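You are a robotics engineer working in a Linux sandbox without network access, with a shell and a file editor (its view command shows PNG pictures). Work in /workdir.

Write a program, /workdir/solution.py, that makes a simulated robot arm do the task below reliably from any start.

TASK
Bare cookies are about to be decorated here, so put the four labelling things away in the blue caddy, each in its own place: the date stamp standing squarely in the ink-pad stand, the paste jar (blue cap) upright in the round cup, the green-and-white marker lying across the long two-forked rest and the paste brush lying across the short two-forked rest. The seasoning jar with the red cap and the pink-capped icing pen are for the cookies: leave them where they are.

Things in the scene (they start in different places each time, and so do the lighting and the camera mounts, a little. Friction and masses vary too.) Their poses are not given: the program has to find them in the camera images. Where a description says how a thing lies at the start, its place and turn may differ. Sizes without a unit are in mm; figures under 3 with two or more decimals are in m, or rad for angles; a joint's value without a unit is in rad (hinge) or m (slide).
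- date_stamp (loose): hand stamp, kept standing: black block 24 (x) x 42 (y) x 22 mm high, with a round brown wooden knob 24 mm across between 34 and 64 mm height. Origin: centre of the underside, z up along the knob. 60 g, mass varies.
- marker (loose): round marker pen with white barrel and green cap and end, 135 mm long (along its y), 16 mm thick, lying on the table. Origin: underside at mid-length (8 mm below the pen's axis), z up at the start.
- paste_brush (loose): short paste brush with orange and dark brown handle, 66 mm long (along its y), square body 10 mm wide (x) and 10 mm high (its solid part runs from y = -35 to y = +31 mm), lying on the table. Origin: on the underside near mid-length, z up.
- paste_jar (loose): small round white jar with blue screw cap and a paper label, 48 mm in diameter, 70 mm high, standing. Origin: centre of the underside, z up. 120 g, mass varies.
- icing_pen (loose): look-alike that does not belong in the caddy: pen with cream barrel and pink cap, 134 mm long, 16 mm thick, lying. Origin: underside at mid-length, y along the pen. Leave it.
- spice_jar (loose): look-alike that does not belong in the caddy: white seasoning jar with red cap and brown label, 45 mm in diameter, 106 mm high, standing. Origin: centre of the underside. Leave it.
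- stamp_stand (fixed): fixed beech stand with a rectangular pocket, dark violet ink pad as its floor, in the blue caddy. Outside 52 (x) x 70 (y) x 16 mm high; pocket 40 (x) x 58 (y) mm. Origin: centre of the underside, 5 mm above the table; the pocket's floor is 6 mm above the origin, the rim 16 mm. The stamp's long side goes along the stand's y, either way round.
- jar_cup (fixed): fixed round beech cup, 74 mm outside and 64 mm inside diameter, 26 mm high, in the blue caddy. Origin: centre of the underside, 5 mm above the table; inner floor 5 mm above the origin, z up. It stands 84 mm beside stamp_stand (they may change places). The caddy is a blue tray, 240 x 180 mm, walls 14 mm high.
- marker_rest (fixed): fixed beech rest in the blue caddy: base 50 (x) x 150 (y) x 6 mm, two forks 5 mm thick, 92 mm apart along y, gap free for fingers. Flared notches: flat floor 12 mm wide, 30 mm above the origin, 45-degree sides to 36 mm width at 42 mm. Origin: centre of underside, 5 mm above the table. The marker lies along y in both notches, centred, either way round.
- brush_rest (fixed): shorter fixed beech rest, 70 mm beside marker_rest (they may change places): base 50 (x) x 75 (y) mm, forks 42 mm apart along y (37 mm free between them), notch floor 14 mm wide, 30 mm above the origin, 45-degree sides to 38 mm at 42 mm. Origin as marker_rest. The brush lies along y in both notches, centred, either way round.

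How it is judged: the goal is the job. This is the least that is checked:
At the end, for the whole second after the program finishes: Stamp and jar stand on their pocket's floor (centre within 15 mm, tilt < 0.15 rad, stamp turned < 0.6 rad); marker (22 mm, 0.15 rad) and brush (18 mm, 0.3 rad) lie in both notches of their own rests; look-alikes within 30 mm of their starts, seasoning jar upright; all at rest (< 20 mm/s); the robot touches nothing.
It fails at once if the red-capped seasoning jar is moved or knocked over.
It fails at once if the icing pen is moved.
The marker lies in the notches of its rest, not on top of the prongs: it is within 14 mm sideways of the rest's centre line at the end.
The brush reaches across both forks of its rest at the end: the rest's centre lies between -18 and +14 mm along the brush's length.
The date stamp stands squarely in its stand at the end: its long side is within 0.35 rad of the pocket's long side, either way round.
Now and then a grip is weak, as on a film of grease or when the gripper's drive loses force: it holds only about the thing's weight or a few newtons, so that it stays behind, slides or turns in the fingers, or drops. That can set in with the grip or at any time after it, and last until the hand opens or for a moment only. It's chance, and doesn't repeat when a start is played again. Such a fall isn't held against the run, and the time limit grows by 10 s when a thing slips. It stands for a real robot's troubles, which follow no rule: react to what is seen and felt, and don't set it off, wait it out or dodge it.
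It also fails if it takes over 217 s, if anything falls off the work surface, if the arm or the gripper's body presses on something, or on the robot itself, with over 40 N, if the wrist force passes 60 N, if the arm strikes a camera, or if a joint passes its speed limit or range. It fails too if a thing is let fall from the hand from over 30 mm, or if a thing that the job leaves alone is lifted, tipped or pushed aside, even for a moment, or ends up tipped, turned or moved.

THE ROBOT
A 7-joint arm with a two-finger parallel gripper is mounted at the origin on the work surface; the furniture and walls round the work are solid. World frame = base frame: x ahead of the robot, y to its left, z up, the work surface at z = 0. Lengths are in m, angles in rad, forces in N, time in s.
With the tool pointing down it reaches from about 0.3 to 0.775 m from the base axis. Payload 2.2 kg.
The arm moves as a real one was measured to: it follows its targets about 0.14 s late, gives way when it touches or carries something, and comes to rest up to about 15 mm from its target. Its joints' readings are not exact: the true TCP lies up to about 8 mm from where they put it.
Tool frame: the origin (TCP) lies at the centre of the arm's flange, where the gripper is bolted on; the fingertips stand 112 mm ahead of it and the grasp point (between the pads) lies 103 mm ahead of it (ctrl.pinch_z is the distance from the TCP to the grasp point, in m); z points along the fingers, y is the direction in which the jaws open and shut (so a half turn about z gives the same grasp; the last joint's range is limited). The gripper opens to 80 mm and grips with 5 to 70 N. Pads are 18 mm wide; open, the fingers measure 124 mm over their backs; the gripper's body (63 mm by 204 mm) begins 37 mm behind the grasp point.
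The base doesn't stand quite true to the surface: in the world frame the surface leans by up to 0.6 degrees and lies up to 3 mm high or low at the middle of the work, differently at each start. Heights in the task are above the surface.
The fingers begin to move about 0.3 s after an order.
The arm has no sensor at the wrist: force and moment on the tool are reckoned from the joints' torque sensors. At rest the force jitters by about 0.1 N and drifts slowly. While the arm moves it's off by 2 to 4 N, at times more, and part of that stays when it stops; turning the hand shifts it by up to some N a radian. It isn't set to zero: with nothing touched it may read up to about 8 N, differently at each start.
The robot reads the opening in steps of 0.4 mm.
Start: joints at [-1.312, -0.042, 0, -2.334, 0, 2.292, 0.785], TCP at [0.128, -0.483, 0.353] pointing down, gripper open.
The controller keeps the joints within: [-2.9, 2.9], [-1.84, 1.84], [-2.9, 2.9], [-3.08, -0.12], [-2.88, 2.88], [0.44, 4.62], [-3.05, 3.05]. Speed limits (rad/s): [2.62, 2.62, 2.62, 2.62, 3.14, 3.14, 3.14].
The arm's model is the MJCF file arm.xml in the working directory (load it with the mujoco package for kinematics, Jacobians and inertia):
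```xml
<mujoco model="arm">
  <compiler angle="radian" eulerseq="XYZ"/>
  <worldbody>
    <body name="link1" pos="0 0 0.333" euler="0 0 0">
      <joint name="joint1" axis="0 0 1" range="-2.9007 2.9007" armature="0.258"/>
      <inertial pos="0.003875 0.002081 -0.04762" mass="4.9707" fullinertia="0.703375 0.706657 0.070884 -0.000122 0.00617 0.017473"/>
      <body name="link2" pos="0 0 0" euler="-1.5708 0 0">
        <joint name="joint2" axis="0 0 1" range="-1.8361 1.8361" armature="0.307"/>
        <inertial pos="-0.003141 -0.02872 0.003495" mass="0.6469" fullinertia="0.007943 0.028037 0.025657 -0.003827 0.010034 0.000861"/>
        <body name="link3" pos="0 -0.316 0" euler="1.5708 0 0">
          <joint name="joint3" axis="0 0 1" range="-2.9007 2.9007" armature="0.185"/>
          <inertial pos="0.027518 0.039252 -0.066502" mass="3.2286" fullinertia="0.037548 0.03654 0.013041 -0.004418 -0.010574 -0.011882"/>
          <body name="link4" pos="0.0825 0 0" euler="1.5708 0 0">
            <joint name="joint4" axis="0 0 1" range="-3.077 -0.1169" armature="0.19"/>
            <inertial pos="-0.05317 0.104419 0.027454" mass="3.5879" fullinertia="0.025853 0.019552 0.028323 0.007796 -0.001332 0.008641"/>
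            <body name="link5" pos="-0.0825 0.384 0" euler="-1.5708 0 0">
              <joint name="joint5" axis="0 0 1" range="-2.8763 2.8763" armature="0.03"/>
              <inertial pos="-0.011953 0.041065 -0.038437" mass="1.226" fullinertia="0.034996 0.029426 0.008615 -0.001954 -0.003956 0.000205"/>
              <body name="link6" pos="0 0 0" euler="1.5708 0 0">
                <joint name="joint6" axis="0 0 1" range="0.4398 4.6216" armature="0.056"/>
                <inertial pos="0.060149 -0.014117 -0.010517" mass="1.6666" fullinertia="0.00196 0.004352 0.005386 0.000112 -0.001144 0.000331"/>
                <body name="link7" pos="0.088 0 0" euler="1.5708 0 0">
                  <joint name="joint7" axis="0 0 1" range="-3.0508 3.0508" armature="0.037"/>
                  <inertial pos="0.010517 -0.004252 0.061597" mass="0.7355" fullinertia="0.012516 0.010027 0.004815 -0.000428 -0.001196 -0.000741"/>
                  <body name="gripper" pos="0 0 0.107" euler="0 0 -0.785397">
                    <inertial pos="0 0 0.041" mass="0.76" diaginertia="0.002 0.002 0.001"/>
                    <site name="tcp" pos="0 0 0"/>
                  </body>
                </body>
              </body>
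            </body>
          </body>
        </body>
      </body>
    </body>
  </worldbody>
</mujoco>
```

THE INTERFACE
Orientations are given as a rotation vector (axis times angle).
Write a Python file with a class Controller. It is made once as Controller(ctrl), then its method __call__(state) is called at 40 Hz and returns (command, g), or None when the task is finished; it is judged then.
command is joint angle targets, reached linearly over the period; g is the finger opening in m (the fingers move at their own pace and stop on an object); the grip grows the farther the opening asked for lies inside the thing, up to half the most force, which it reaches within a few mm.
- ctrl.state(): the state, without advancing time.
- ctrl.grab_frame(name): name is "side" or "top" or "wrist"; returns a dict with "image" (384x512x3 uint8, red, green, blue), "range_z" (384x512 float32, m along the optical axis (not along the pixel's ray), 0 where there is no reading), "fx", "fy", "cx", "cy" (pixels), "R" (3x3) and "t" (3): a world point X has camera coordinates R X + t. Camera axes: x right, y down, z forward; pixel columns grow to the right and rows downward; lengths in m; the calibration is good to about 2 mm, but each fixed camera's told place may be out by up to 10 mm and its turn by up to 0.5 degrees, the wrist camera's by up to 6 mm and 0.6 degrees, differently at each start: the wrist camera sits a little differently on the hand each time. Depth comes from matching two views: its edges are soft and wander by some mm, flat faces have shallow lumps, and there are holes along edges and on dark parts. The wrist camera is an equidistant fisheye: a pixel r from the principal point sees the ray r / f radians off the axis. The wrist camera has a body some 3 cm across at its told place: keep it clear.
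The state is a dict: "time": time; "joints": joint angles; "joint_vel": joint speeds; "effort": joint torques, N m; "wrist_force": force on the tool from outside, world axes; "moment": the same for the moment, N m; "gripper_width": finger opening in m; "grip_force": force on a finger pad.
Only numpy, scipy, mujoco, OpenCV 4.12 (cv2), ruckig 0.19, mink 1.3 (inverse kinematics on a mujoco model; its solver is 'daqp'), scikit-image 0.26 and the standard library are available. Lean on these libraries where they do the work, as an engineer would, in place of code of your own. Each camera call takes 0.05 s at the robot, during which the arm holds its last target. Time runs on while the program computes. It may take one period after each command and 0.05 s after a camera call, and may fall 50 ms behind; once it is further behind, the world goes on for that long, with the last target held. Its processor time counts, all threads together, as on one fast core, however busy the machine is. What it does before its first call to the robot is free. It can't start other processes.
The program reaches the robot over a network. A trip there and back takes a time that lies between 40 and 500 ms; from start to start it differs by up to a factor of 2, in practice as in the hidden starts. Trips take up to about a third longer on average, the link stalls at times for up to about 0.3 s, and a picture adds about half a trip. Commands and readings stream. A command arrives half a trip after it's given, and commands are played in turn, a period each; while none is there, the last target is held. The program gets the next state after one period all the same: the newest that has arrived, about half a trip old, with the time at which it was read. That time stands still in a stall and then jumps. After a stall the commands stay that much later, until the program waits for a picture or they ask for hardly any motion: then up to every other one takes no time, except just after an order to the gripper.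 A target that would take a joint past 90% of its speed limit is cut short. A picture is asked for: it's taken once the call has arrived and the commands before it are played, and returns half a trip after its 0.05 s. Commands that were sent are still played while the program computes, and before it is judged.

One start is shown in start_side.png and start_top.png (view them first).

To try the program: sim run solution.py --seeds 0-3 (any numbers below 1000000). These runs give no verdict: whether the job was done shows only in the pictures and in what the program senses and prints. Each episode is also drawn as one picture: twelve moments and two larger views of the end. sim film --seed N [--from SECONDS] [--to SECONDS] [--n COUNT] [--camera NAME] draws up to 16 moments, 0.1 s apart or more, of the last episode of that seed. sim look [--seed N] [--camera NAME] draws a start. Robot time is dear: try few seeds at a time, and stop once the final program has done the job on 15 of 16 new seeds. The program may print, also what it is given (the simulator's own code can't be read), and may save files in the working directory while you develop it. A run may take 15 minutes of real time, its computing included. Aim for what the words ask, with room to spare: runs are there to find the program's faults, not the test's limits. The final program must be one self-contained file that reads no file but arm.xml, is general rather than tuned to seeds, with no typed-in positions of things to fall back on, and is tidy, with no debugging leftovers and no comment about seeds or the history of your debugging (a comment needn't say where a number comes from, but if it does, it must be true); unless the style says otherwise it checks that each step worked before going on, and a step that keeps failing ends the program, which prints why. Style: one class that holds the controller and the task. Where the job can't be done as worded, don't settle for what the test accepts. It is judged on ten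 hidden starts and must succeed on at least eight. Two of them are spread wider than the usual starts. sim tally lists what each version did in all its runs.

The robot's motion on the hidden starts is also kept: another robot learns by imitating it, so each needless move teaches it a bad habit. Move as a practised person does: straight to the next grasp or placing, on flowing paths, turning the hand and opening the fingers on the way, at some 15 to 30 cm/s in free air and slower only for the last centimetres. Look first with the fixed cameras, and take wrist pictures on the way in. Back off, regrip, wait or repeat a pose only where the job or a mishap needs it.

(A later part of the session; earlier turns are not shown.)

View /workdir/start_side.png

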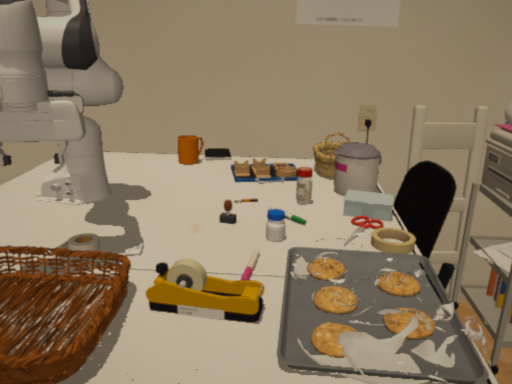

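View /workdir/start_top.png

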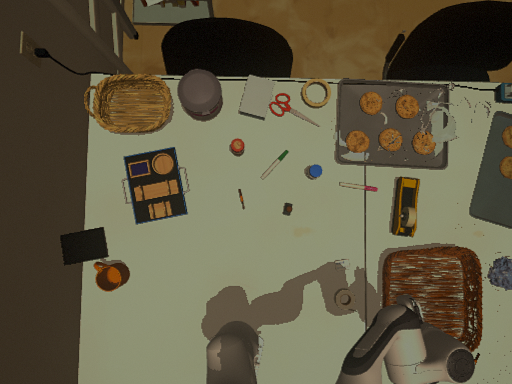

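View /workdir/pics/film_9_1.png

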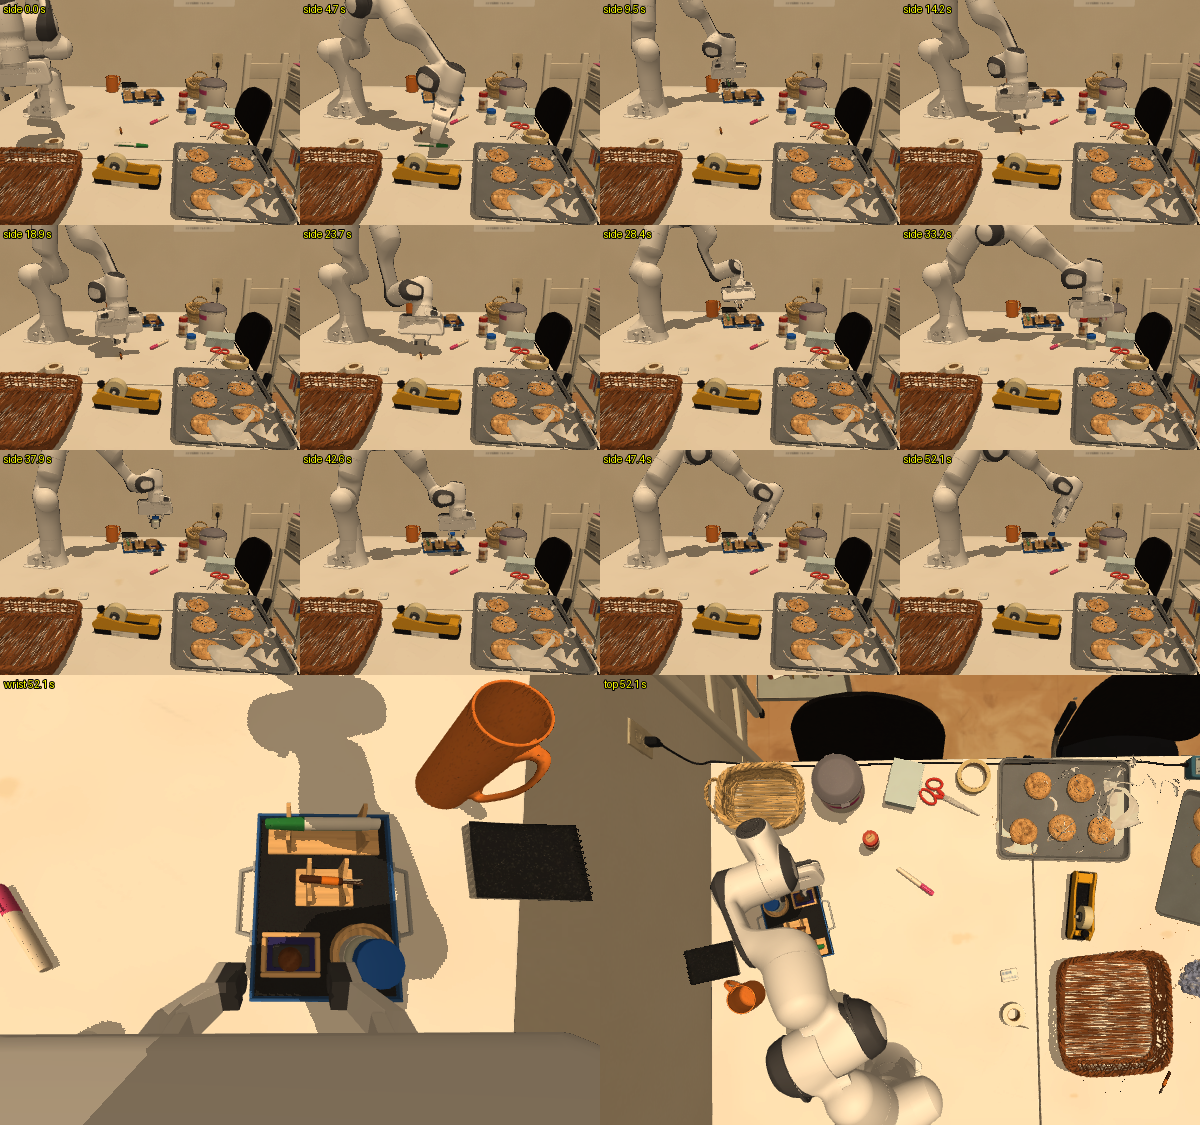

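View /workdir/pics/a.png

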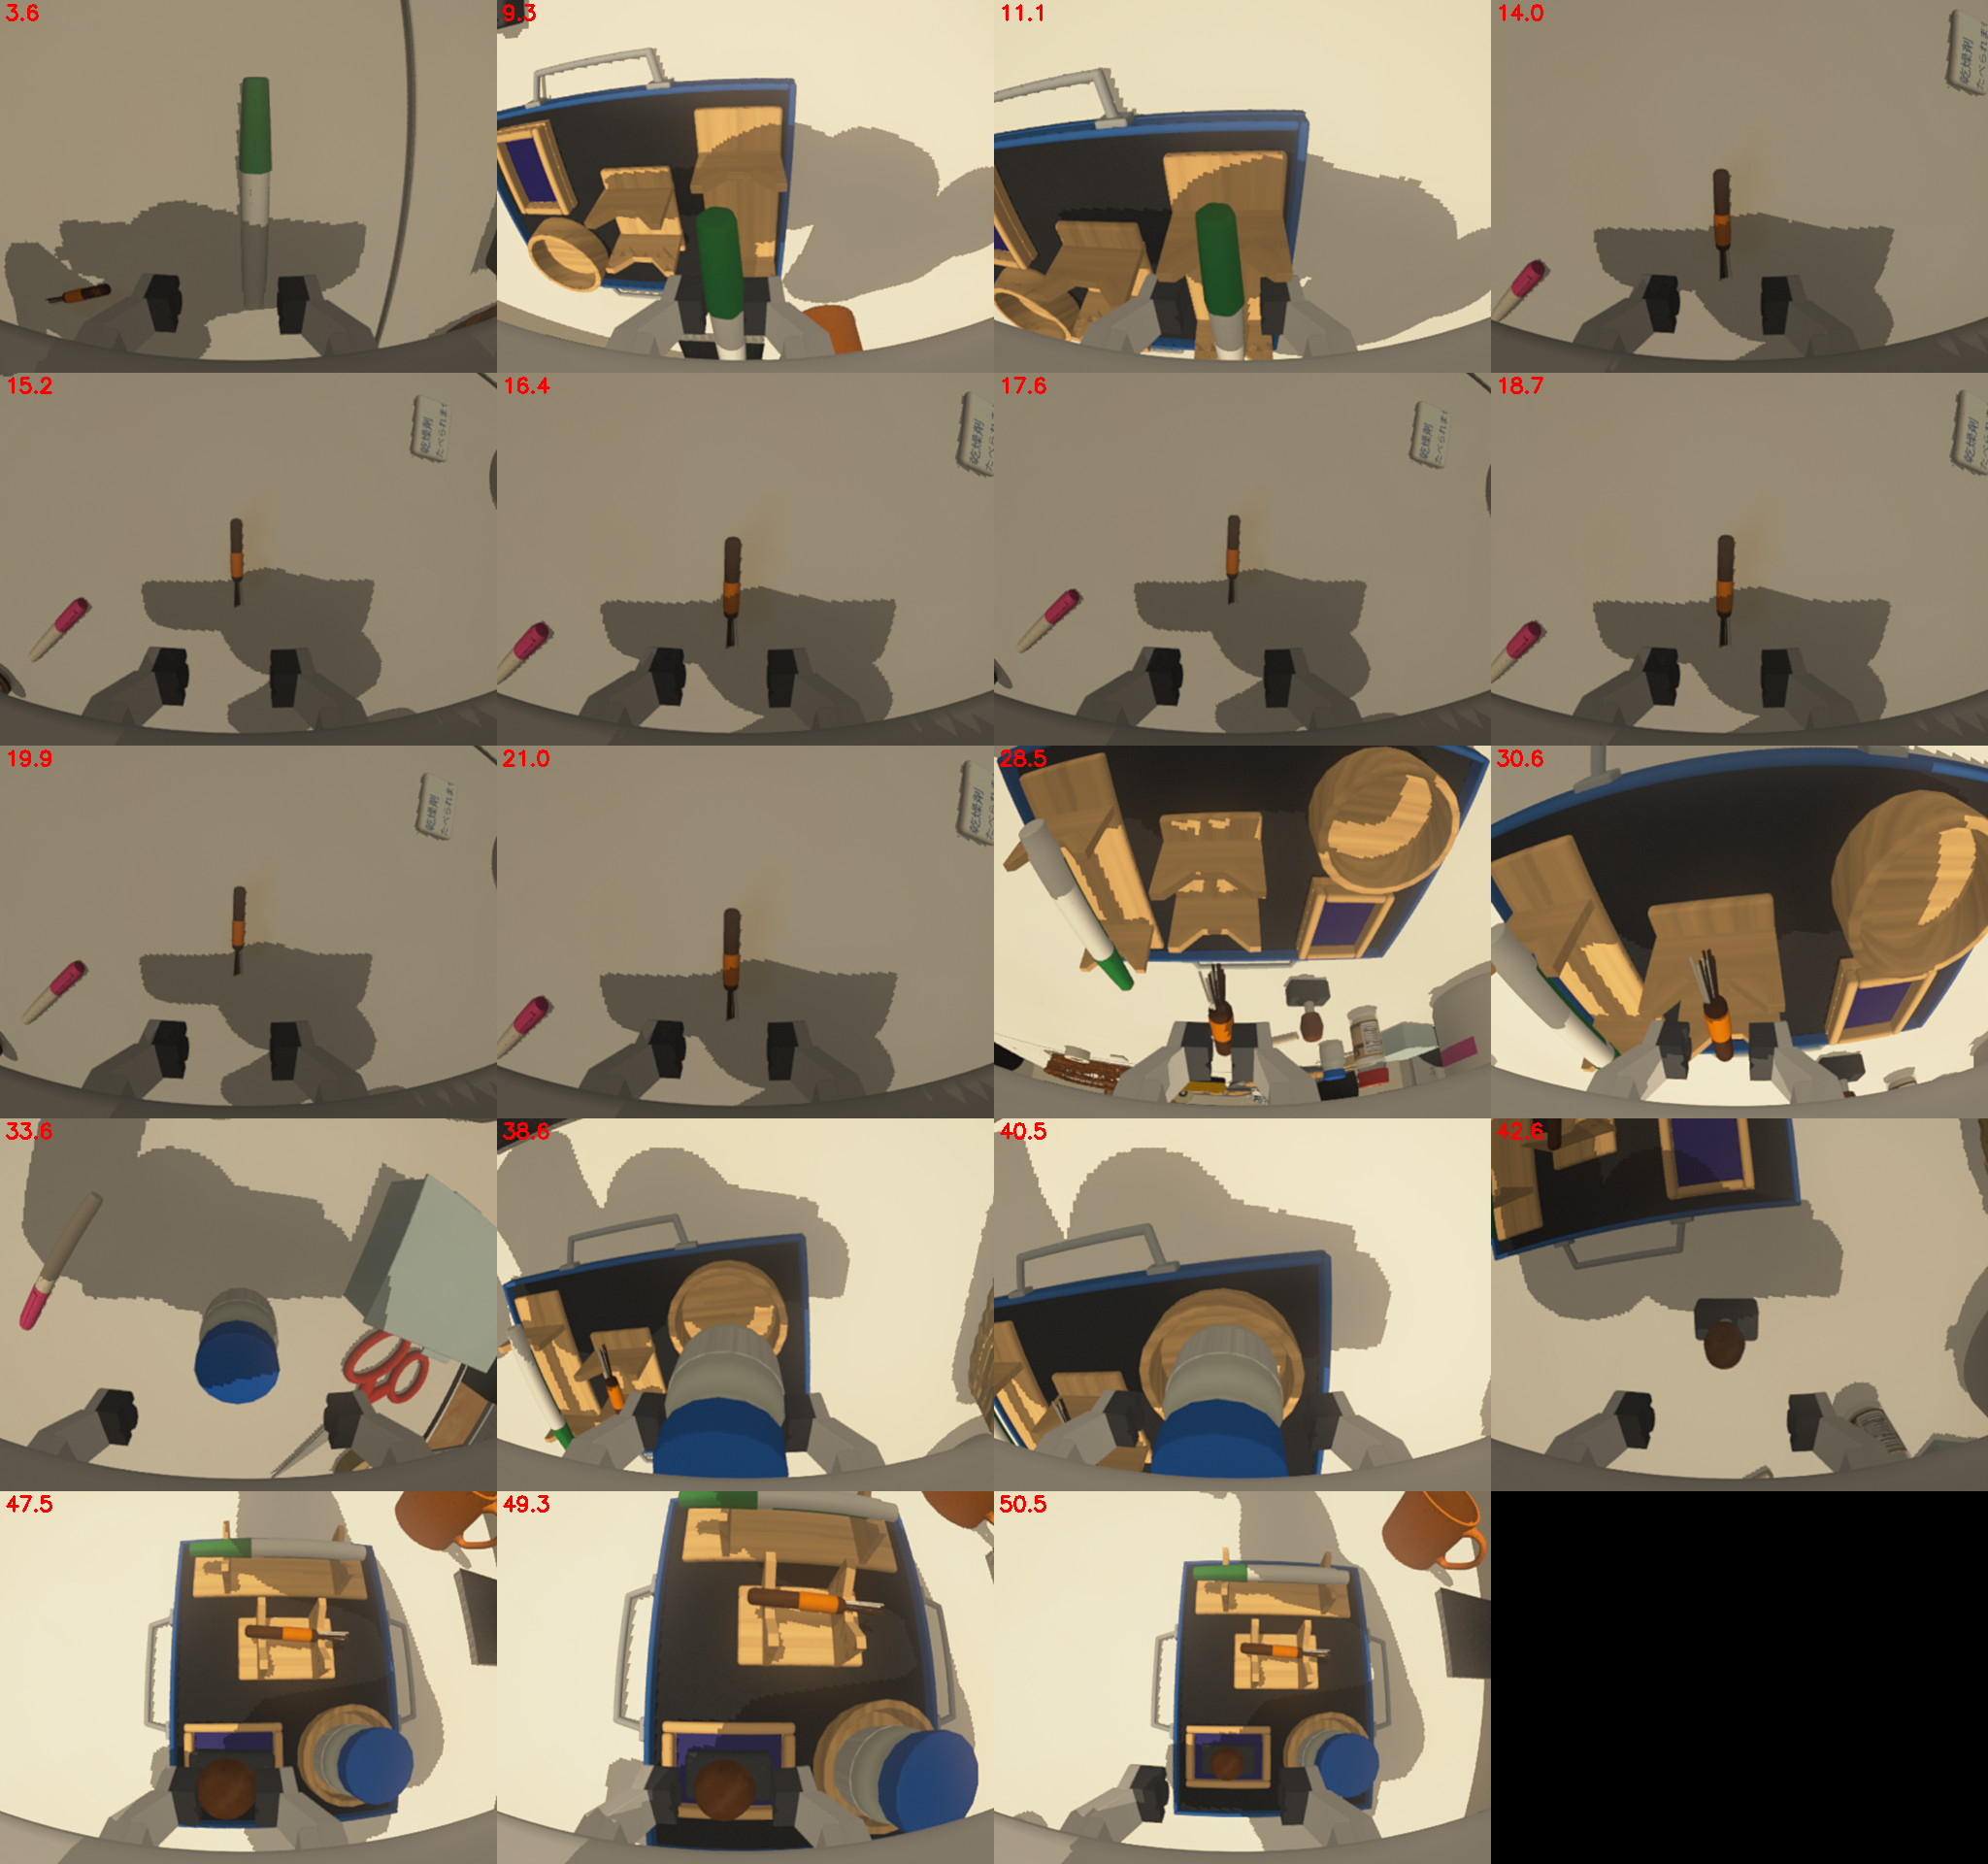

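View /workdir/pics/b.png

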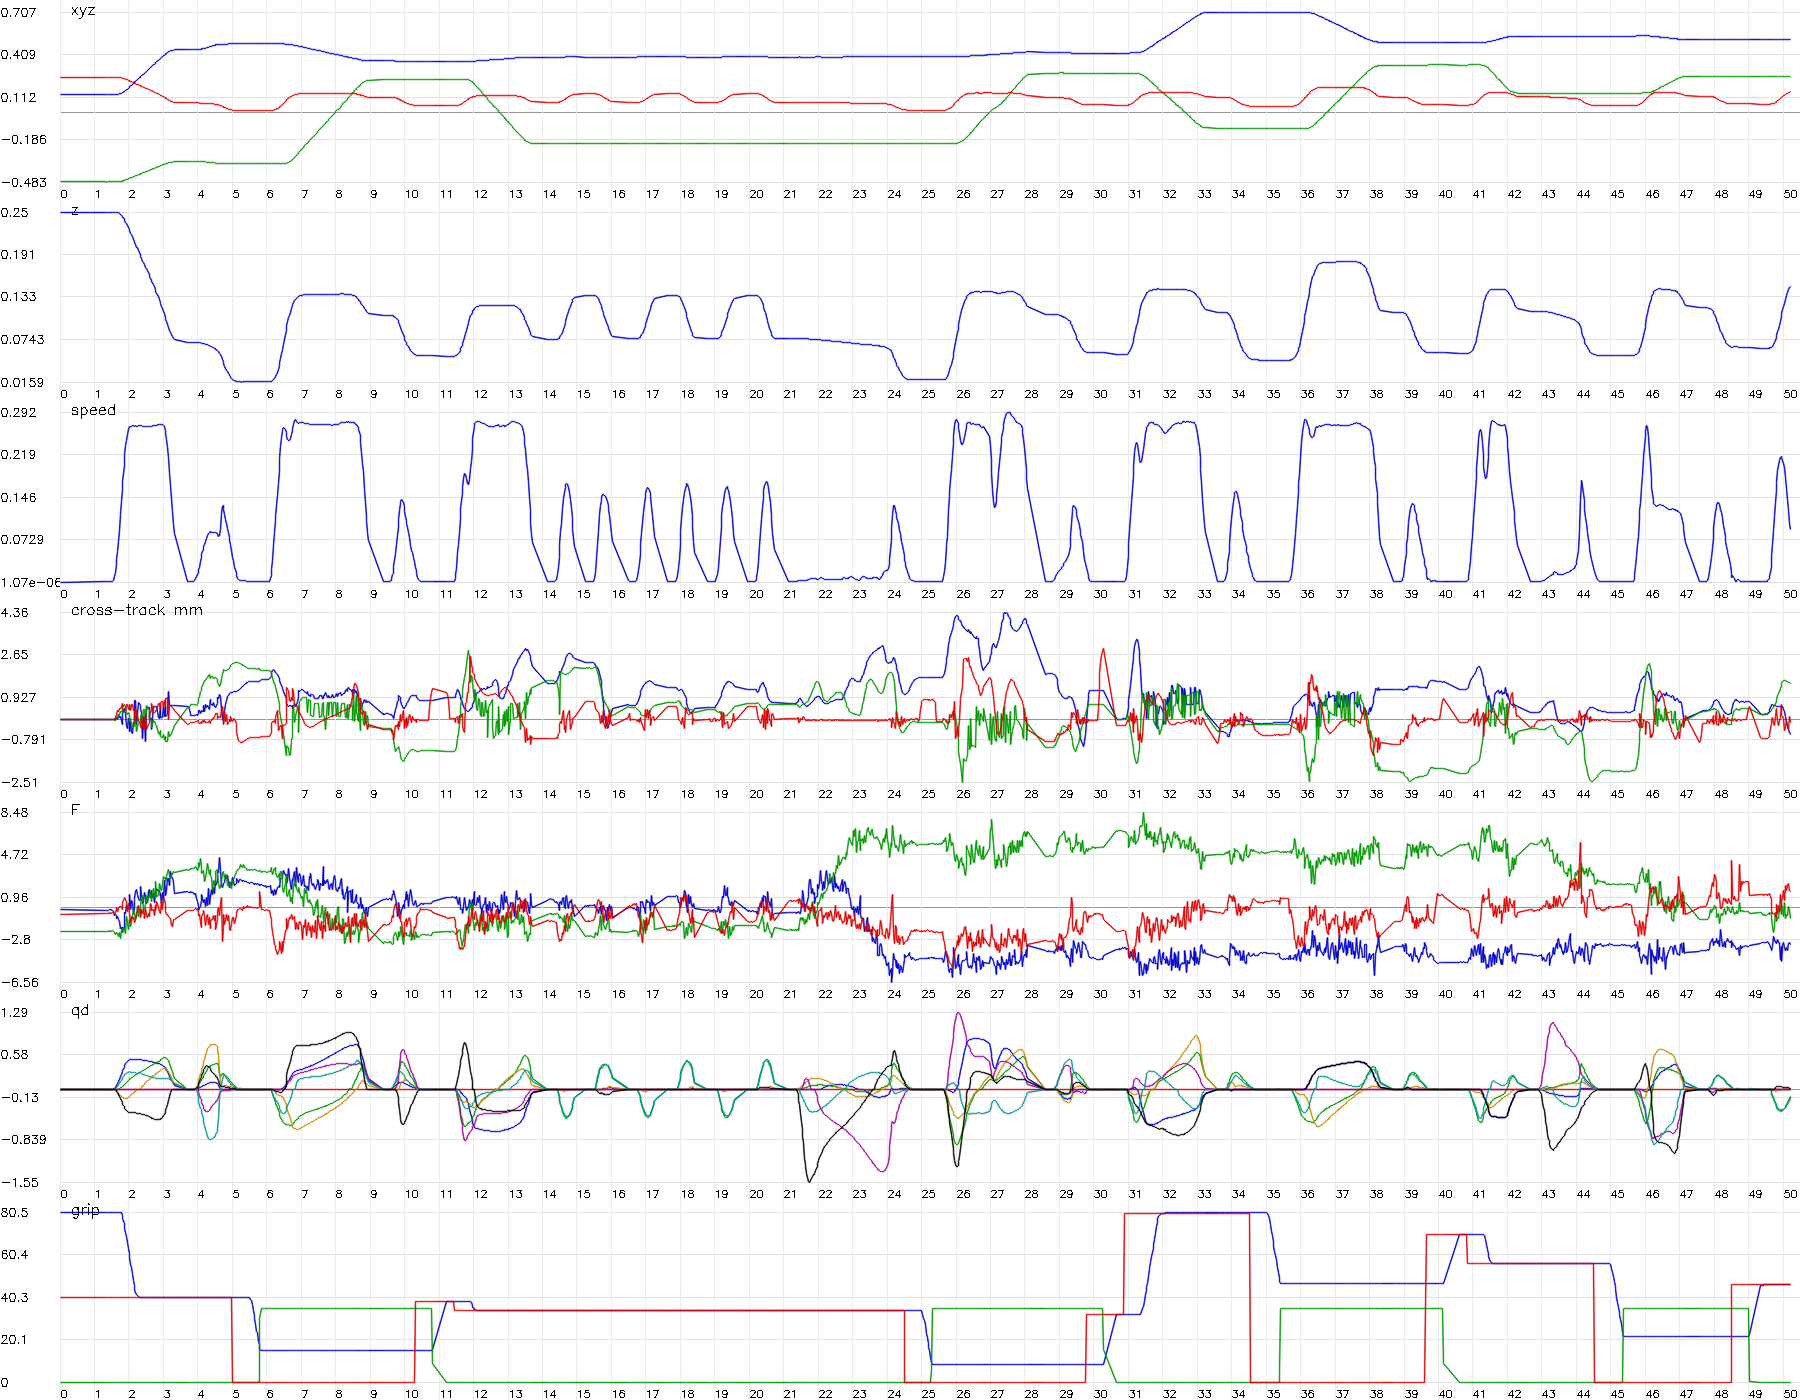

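```bash
cd /workdir; cat > dev/replay.py <<'E'
import sys; sys.path[:0]=['/workdir','/workdir/dev']
from util import *
import solution as S, time
class Fake:
    pinch_z=.1034
    def __init__(s,fr): s.fr=fr; s.i=0
    def grab_frame(s,n):
        s.cur=s.fr[s.i]; assert s.cur['name']==n; s.i+=1; return s.cur['frame']
    def state(s): return s.cur['state']
def load(k):
    log,fr,ev=pickle.load(open(f'/workdir/logs/{k}.pkl','rb'))
    F=Fake(fr); c=S.Controller(F); c.state=log[0][0] if log else fr[0]['state']; c.survey(); c._c0=c.caddy.pose[0].copy()
    return c,F,fr,log
def at(c,F,i,log=None):
    r=F.fr[i]; F.i=i; c.floor=r['floor']; c.pose=r['pose']; c.opening=r['opening']; c.state=r['state']; c.recent=[r['state']['joints']]*2
    d=(r['caddy'][1][0]-c.caddy.pose[0])*(1,1,0); c.shift_map(d)
    c.caddy.pose=r['caddy'][1]; T={t.name:t for t in c.things}
    for n,(p,h,dist) in r['poses'].items(): T[n].pose=p; T[n].in_hand=h; T[n].disturbed=dist
    c.put_away=[T[n] for n in r['away']]; c.held=T.get(r['held']); return T
E
cat > dev/t1.py <<'E'
from replay import *
c,F,fr,log=load('4b4ff6'); rows=[]
for i in (2,5,17):
    T=at(c,F,i); v=c.wrist_view(); k=v.tints['raised']>.9; P=v.points[k]-[*v.hand[0][:2],0]; P=P@S.turn(c.pose[3])
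    rows.append([scat(P,np.zeros((len(P),3),np.uint8),a,((-130,130),b),3,20) for a,b in (((0,2),(0,160)),((1,2),(0,160)))])
cv2.imwrite('pics/a.png',tile(rows))
E
python dev/t1.py
```

View /workdir/pics/a.png

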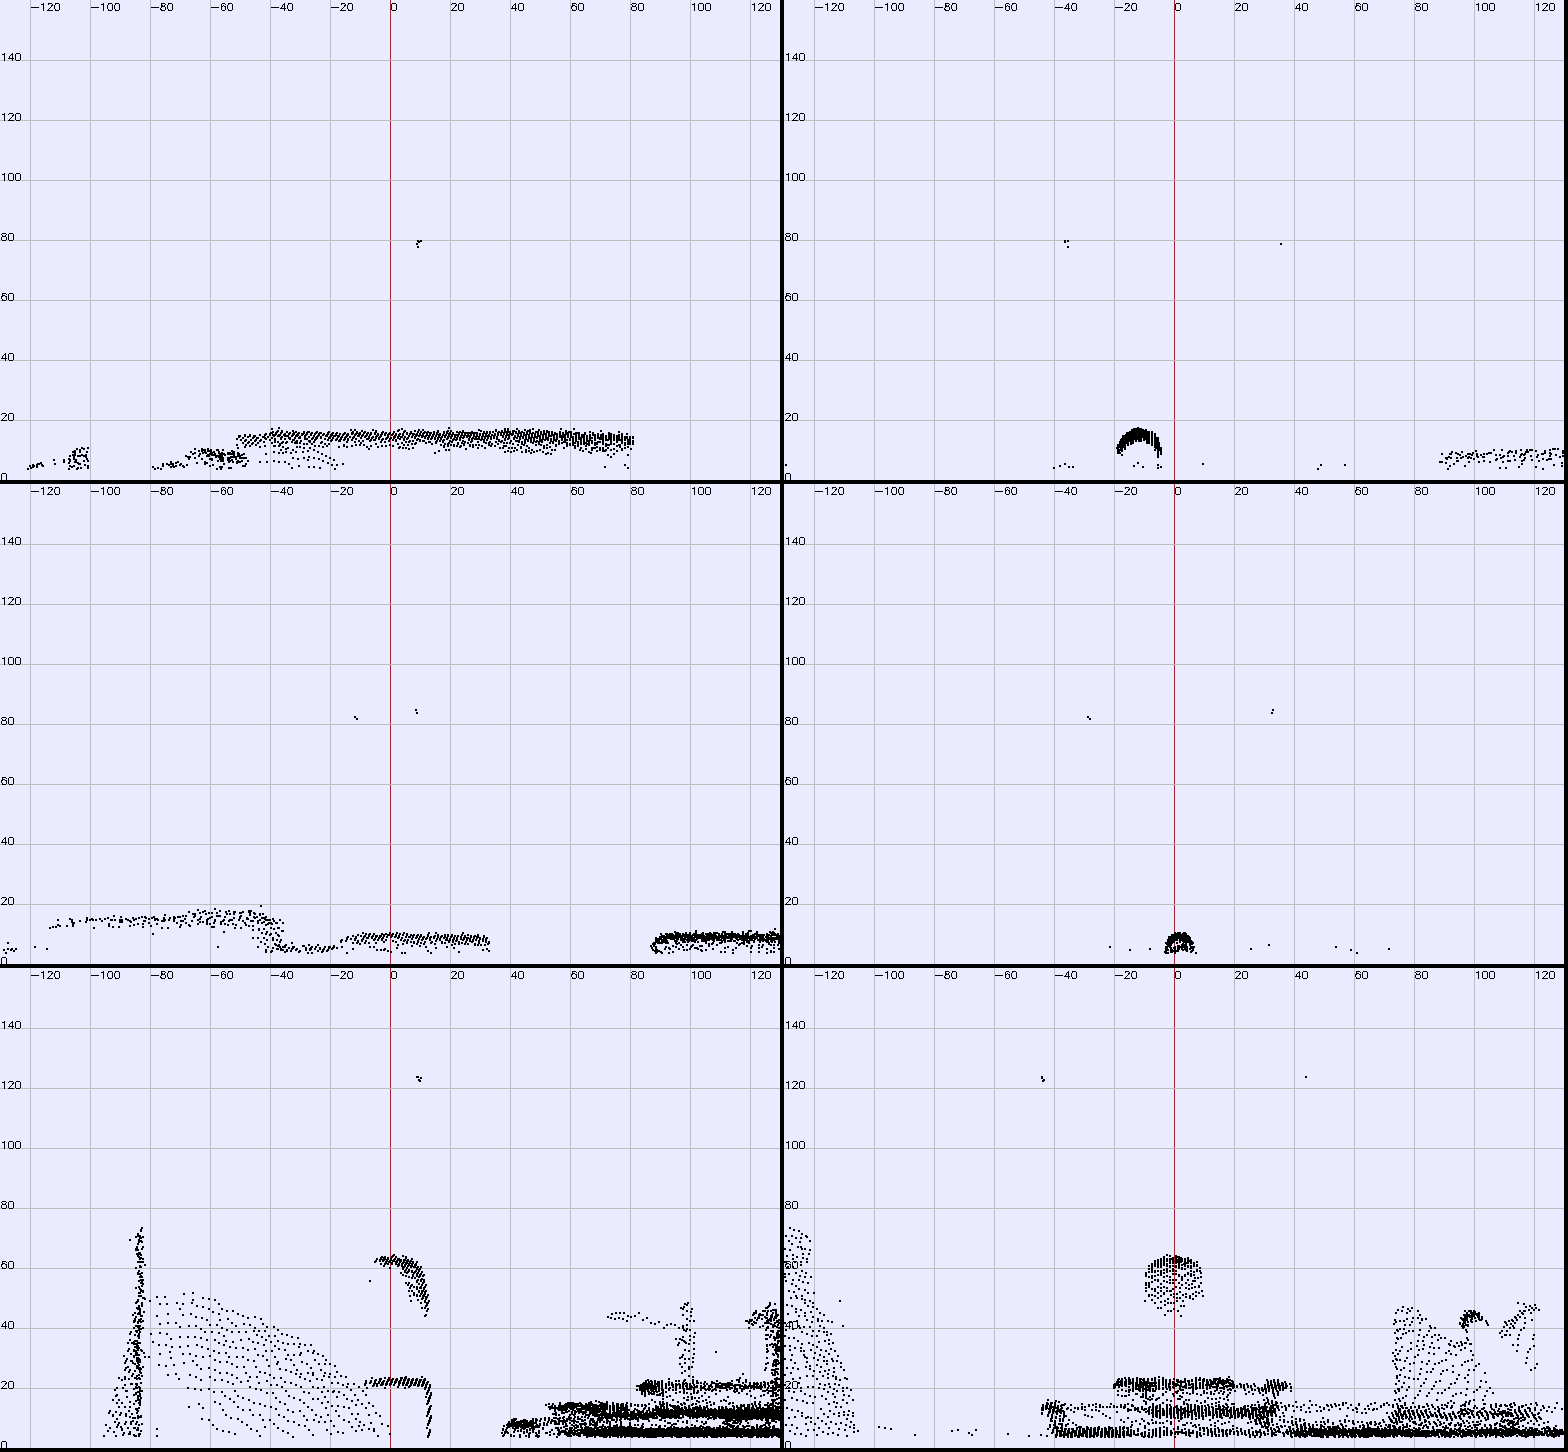

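```bash
cd /workdir; cat > dev/ed.py <<'E'
class Ed:
    def __init__(s,p='/workdir/solution.py'): s.p=p; s.s=open(p).read()
    def __call__(s,a,b):
        assert s.s.count(a)==1,(s.s.count(a),a); s.s=s.s.replace(a,b); open(s.p,'w').write(s.s)
    def between(s,a,z,b):
        i=s.s.index(a); j=s.s.index(z,i); s.s=s.s[:i]+b+s.s[j:]; open(s.p,'w').write(s.s)
E
python - <<'E'
import sys; sys.path.insert(0,'dev'); from ed import Ed
r=Ed()
r('''                          box((-11, 11), (inner, half + 26), (-40, -16)),
''','''                          box((-10, 10), (inner, half + 19), (-37, -6)),
                          box((-11, 11), (inner, half + 26), (-40, -16)),
''')
r('from scipy.spatial.transform','from scipy.spatial import KDTree\nfrom scipy.spatial.transform')
r.between('        nearby = view.points[','        if plan.clearance < LEAST','''        plan = self.plan_grasp(thing, self.neighbours(thing, view), aimed=True)
''')
r('''    @staticmethod
    def around(''','''    def neighbours(self, thing, view):
        """Obstacles to a grasp: the low ones as the wrist camera sees them, the tall ones from the map."""
        seen = self.around(view.points, thing.pose[0])
        seen = seen[(seen[:, 2] > 0.007) & (seen[:, 2] < 0.04)]
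        seen = seen[thing.shape(to_local(seen, thing.pose)) > 0.007]
        seen = seen[thin_out(len(seen), 2000)]
        seen = seen[KDTree(seen).query(seen, 5)[0][:, -1] < 0.006]
        known = self.obstacles([thing])
        return np.vstack([seen, known[known[:, 2] > 0.02]])

    @staticmethod
    def around(''')
r('other = (view.points[:, 2] > 0.008)','other = (view.points[:, 2] > 0.01)')
r('''        self.opening, opening = (plan.opening, None) if self.pose[2] > 0.1 else (self.opening, plan.opening)
''','')
r('yield from self.travel(look, opening)','yield from self.travel(look, plan.opening)')
r('''        if not (yield from self.lower(plan.pose)):''','''        if not (yield from self.lower(plan.pose, close=True)):''')
r('(2.0 if aimed else 0.5) * abs(yaw - self.pose[3]) +','self.turning(yaw - self.pose[3], aimed) +')
r('(2.0 if aimed else 0.5) * abs(yaw - from_yaw) +','self.turning(yaw - from_yaw, aimed) +')
r('''    def wrist_yaw(''','''    @staticmethod
    def turning(angle, aimed):
        """The cost of turning the hand; once it is over its goal there is no way left to turn on."""
        return 3 * abs(angle) if aimed else 0.2 * abs(angle) + 0.15 * angle ** 2

    def wrist_yaw(''')
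r.between('        height = max(goal[2] + min(0.03','            samples =','''        height = max(goal[2] + min(0.025, 0.2 * span), start[2] + rise + min(0.04, 0.3 * span) if rise else 0)
        for extra in np.arange(0, 0.2, 0.015):
            cruise = height + extra
            way = [start + (goal - start) * share for share in (0.25, 0.6, 1.0)]
            for point in way[:2]:
                point[2] = max(cruise, point[2])
            way[2][:2] += 0.1 * (start - goal)[:2]
            way[2][2] = min(cruise, goal[2] + 0.025 + extra)
            straight_up = min(rise + 0.03 + extra, cruise - start[2])
            lift = [start + z * UP for z in (rise / 2, rise, straight_up)] if rise else []
            corners = [start, *lift, *way, goal]
''')
r('self.pose[2] > start[2] + rise / 2:','(not rise or self.pose[2] > start[2] + rise):')
r.between('    def lower(self, goal):','    def blocked','''    def lower(self, goal, close=False):
        """Come down on `goal`, lining up early and landing softly; false if something is in the way."""
        drop = self.pose[2] - goal[2]
        if abs(goal[3] - self.pose[3]) > 0.5 or np.linalg.norm((goal - self.pose)[:2]) > 0.04:
            yield from self.travel(goal + drop * UP)
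        corners = [self.pose] + [goal + share * drop * UP for share in (0.8, 0.6, 0.45, 0.25, 0)]
        self.free_force = self.state["wrist_force"][2]

        def watch():
            if self.blocked() or self.grip_lost():
                return True
            if close and self.pose[2] < goal[2] + 0.0015:   # the fingers take a moment to respond
                self.opening = 0.0
            return False

        return (yield from self.follow(corners, watch, soft=True))

''')
r('        self.held = None\n        self.put_away = []','        self.free_force = 0.0           # the upward force read with nothing touched\n        self.held = None\n        self.put_away = []')
r('yield from self.travel(plan.pose + 0.055 * UP)','yield from self.travel(plan.pose + 0.05 * UP)')
r('def adjust(pose, misfit, free, softness):','def adjust(pose, misfit, free, softness, loss="soft_l1"):')
r('loss="soft_l1", f_scale=softness','loss=loss, f_scale=softness')
r('gates=(0.009, 0.005, 0.003)):','gates=(0.009, 0.004, 0.002, 0.0015)):')
r('free, 0.0007)','free, gate / 4)')
r('def adjust(pose, misfit, free, softness, loss="soft_l1"):','def adjust(pose, misfit, free, softness):')
r('loss=loss, f_scale','loss="soft_l1", f_scale')
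r('''        if np.median(abs(body.shape(to_local(own, pose)))) > 0.0012:
            return None
''','''        gaps = abs(body.shape(to_local(points, pose)))
        if np.median(gaps[gaps < 0.005]) > 0.0015:
            return None
''')
E
cat > dev/t2.py <<'E'
from replay import *
from scipy.spatial.transform import Rotation as Ro
c,F,fr,log=load('4b4ff6')
for i,n in ((2,'marker'),(5,'brush'),(6,'brush'),(7,'brush'),(8,'brush'),(9,'brush'),(14,'jar'),(17,'stamp')):
    T=at(c,F,i); t=T[n]; t0=time.process_time(); v=c.wrist_view(); t1=time.process_time(); p=c.locate(t,v,t.pose); t2=time.process_time(); t.pose=p
    pl=c.plan_grasp(t,c.neighbours(t,v),True); t3=time.process_time()
    print(n,p[0]*1000,Ro.from_matrix(p[1]).as_euler('ZYX',degrees=True),pl.pose[3:],'%.3f'%pl.clearance,'t %.2f %.2f %.2f'%(t1-t0,t2-t1,t3-t2))
for i in (13,18,19,20):
    T=at(c,F,i); t=T['brush'];v=c.wrist_view(); p=c.align_surface(t,v.points[~c.on_caddy(v)],t.pose,True,v.hand)
    print(p and ((S.to_local(p[0],c.caddy.pose)-c.caddy.seats['brush'])*1000,Ro.from_matrix(c.caddy.pose[1].T@p[1]).as_euler('ZYX',degrees=True)))
E
export OMP_NUM_THREADS=1 OPENBLAS_NUM_THREADS=1; python dev/t2.py
```

```text
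marker [ 457.9705 -353.715     8.0233] [-4.177  0.     0.   ] [-0.0729  0.    ] 0.050 t 0.03 0.03 0.01
brush [ 392.1719 -211.6565    4.5999] [-75.5647   0.       0.    ] [-1.3189  0.    ] 0.051 t 0.03 0.04 0.01
brush [ 391.3772 -213.1398    5.2588] [-71.9871   2.7716   0.    ] [-1.2564  0.    ] 0.053 t 0.04 0.07 0.01
brush [ 392.1035 -212.3546    5.068 ] [-74.6951   1.6817   0.    ] [-1.3037  0.    ] 0.052 t 0.03 0.10 0.01
brush [ 391.008  -212.1222    5.2015] [-72.0871   2.0699   0.    ] [-1.2582  0.    ] 0.052 t 0.03 0.07 0.01
brush [ 391.5836 -211.9589    5.2339] [-73.6235   2.1415   0.    ] [-1.285  0.   ] 0.051 t 0.03 0.08 0.01
jar [ 706.0928 -108.678     0.0285] [-0.  0.  0.] [1.6997 0.    ] 0.021 t 0.03 0.04 0.01
stamp [538.1665 139.2289  -0.0406] [8.0682 0.     0.    ] [1.6997 0.    ] 0.060 t 0.02 0.03 0.01
(array([-1.3277,  2.2756, -0.3966]), array([-98.0804,  -4.2996,   0.    ]))
(array([-0.3102,  6.4335, -0.7962]), array([-98.4269,  -0.9311,   0.    ]))
(array([-0.123 ,  6.6899, -0.0092]), array([-97.6759,   1.0378,   0.    ]))
(array([ 0.5245,  7.3013, -0.2955]), array([-98.7451,   0.3628,   0.    ]))
```

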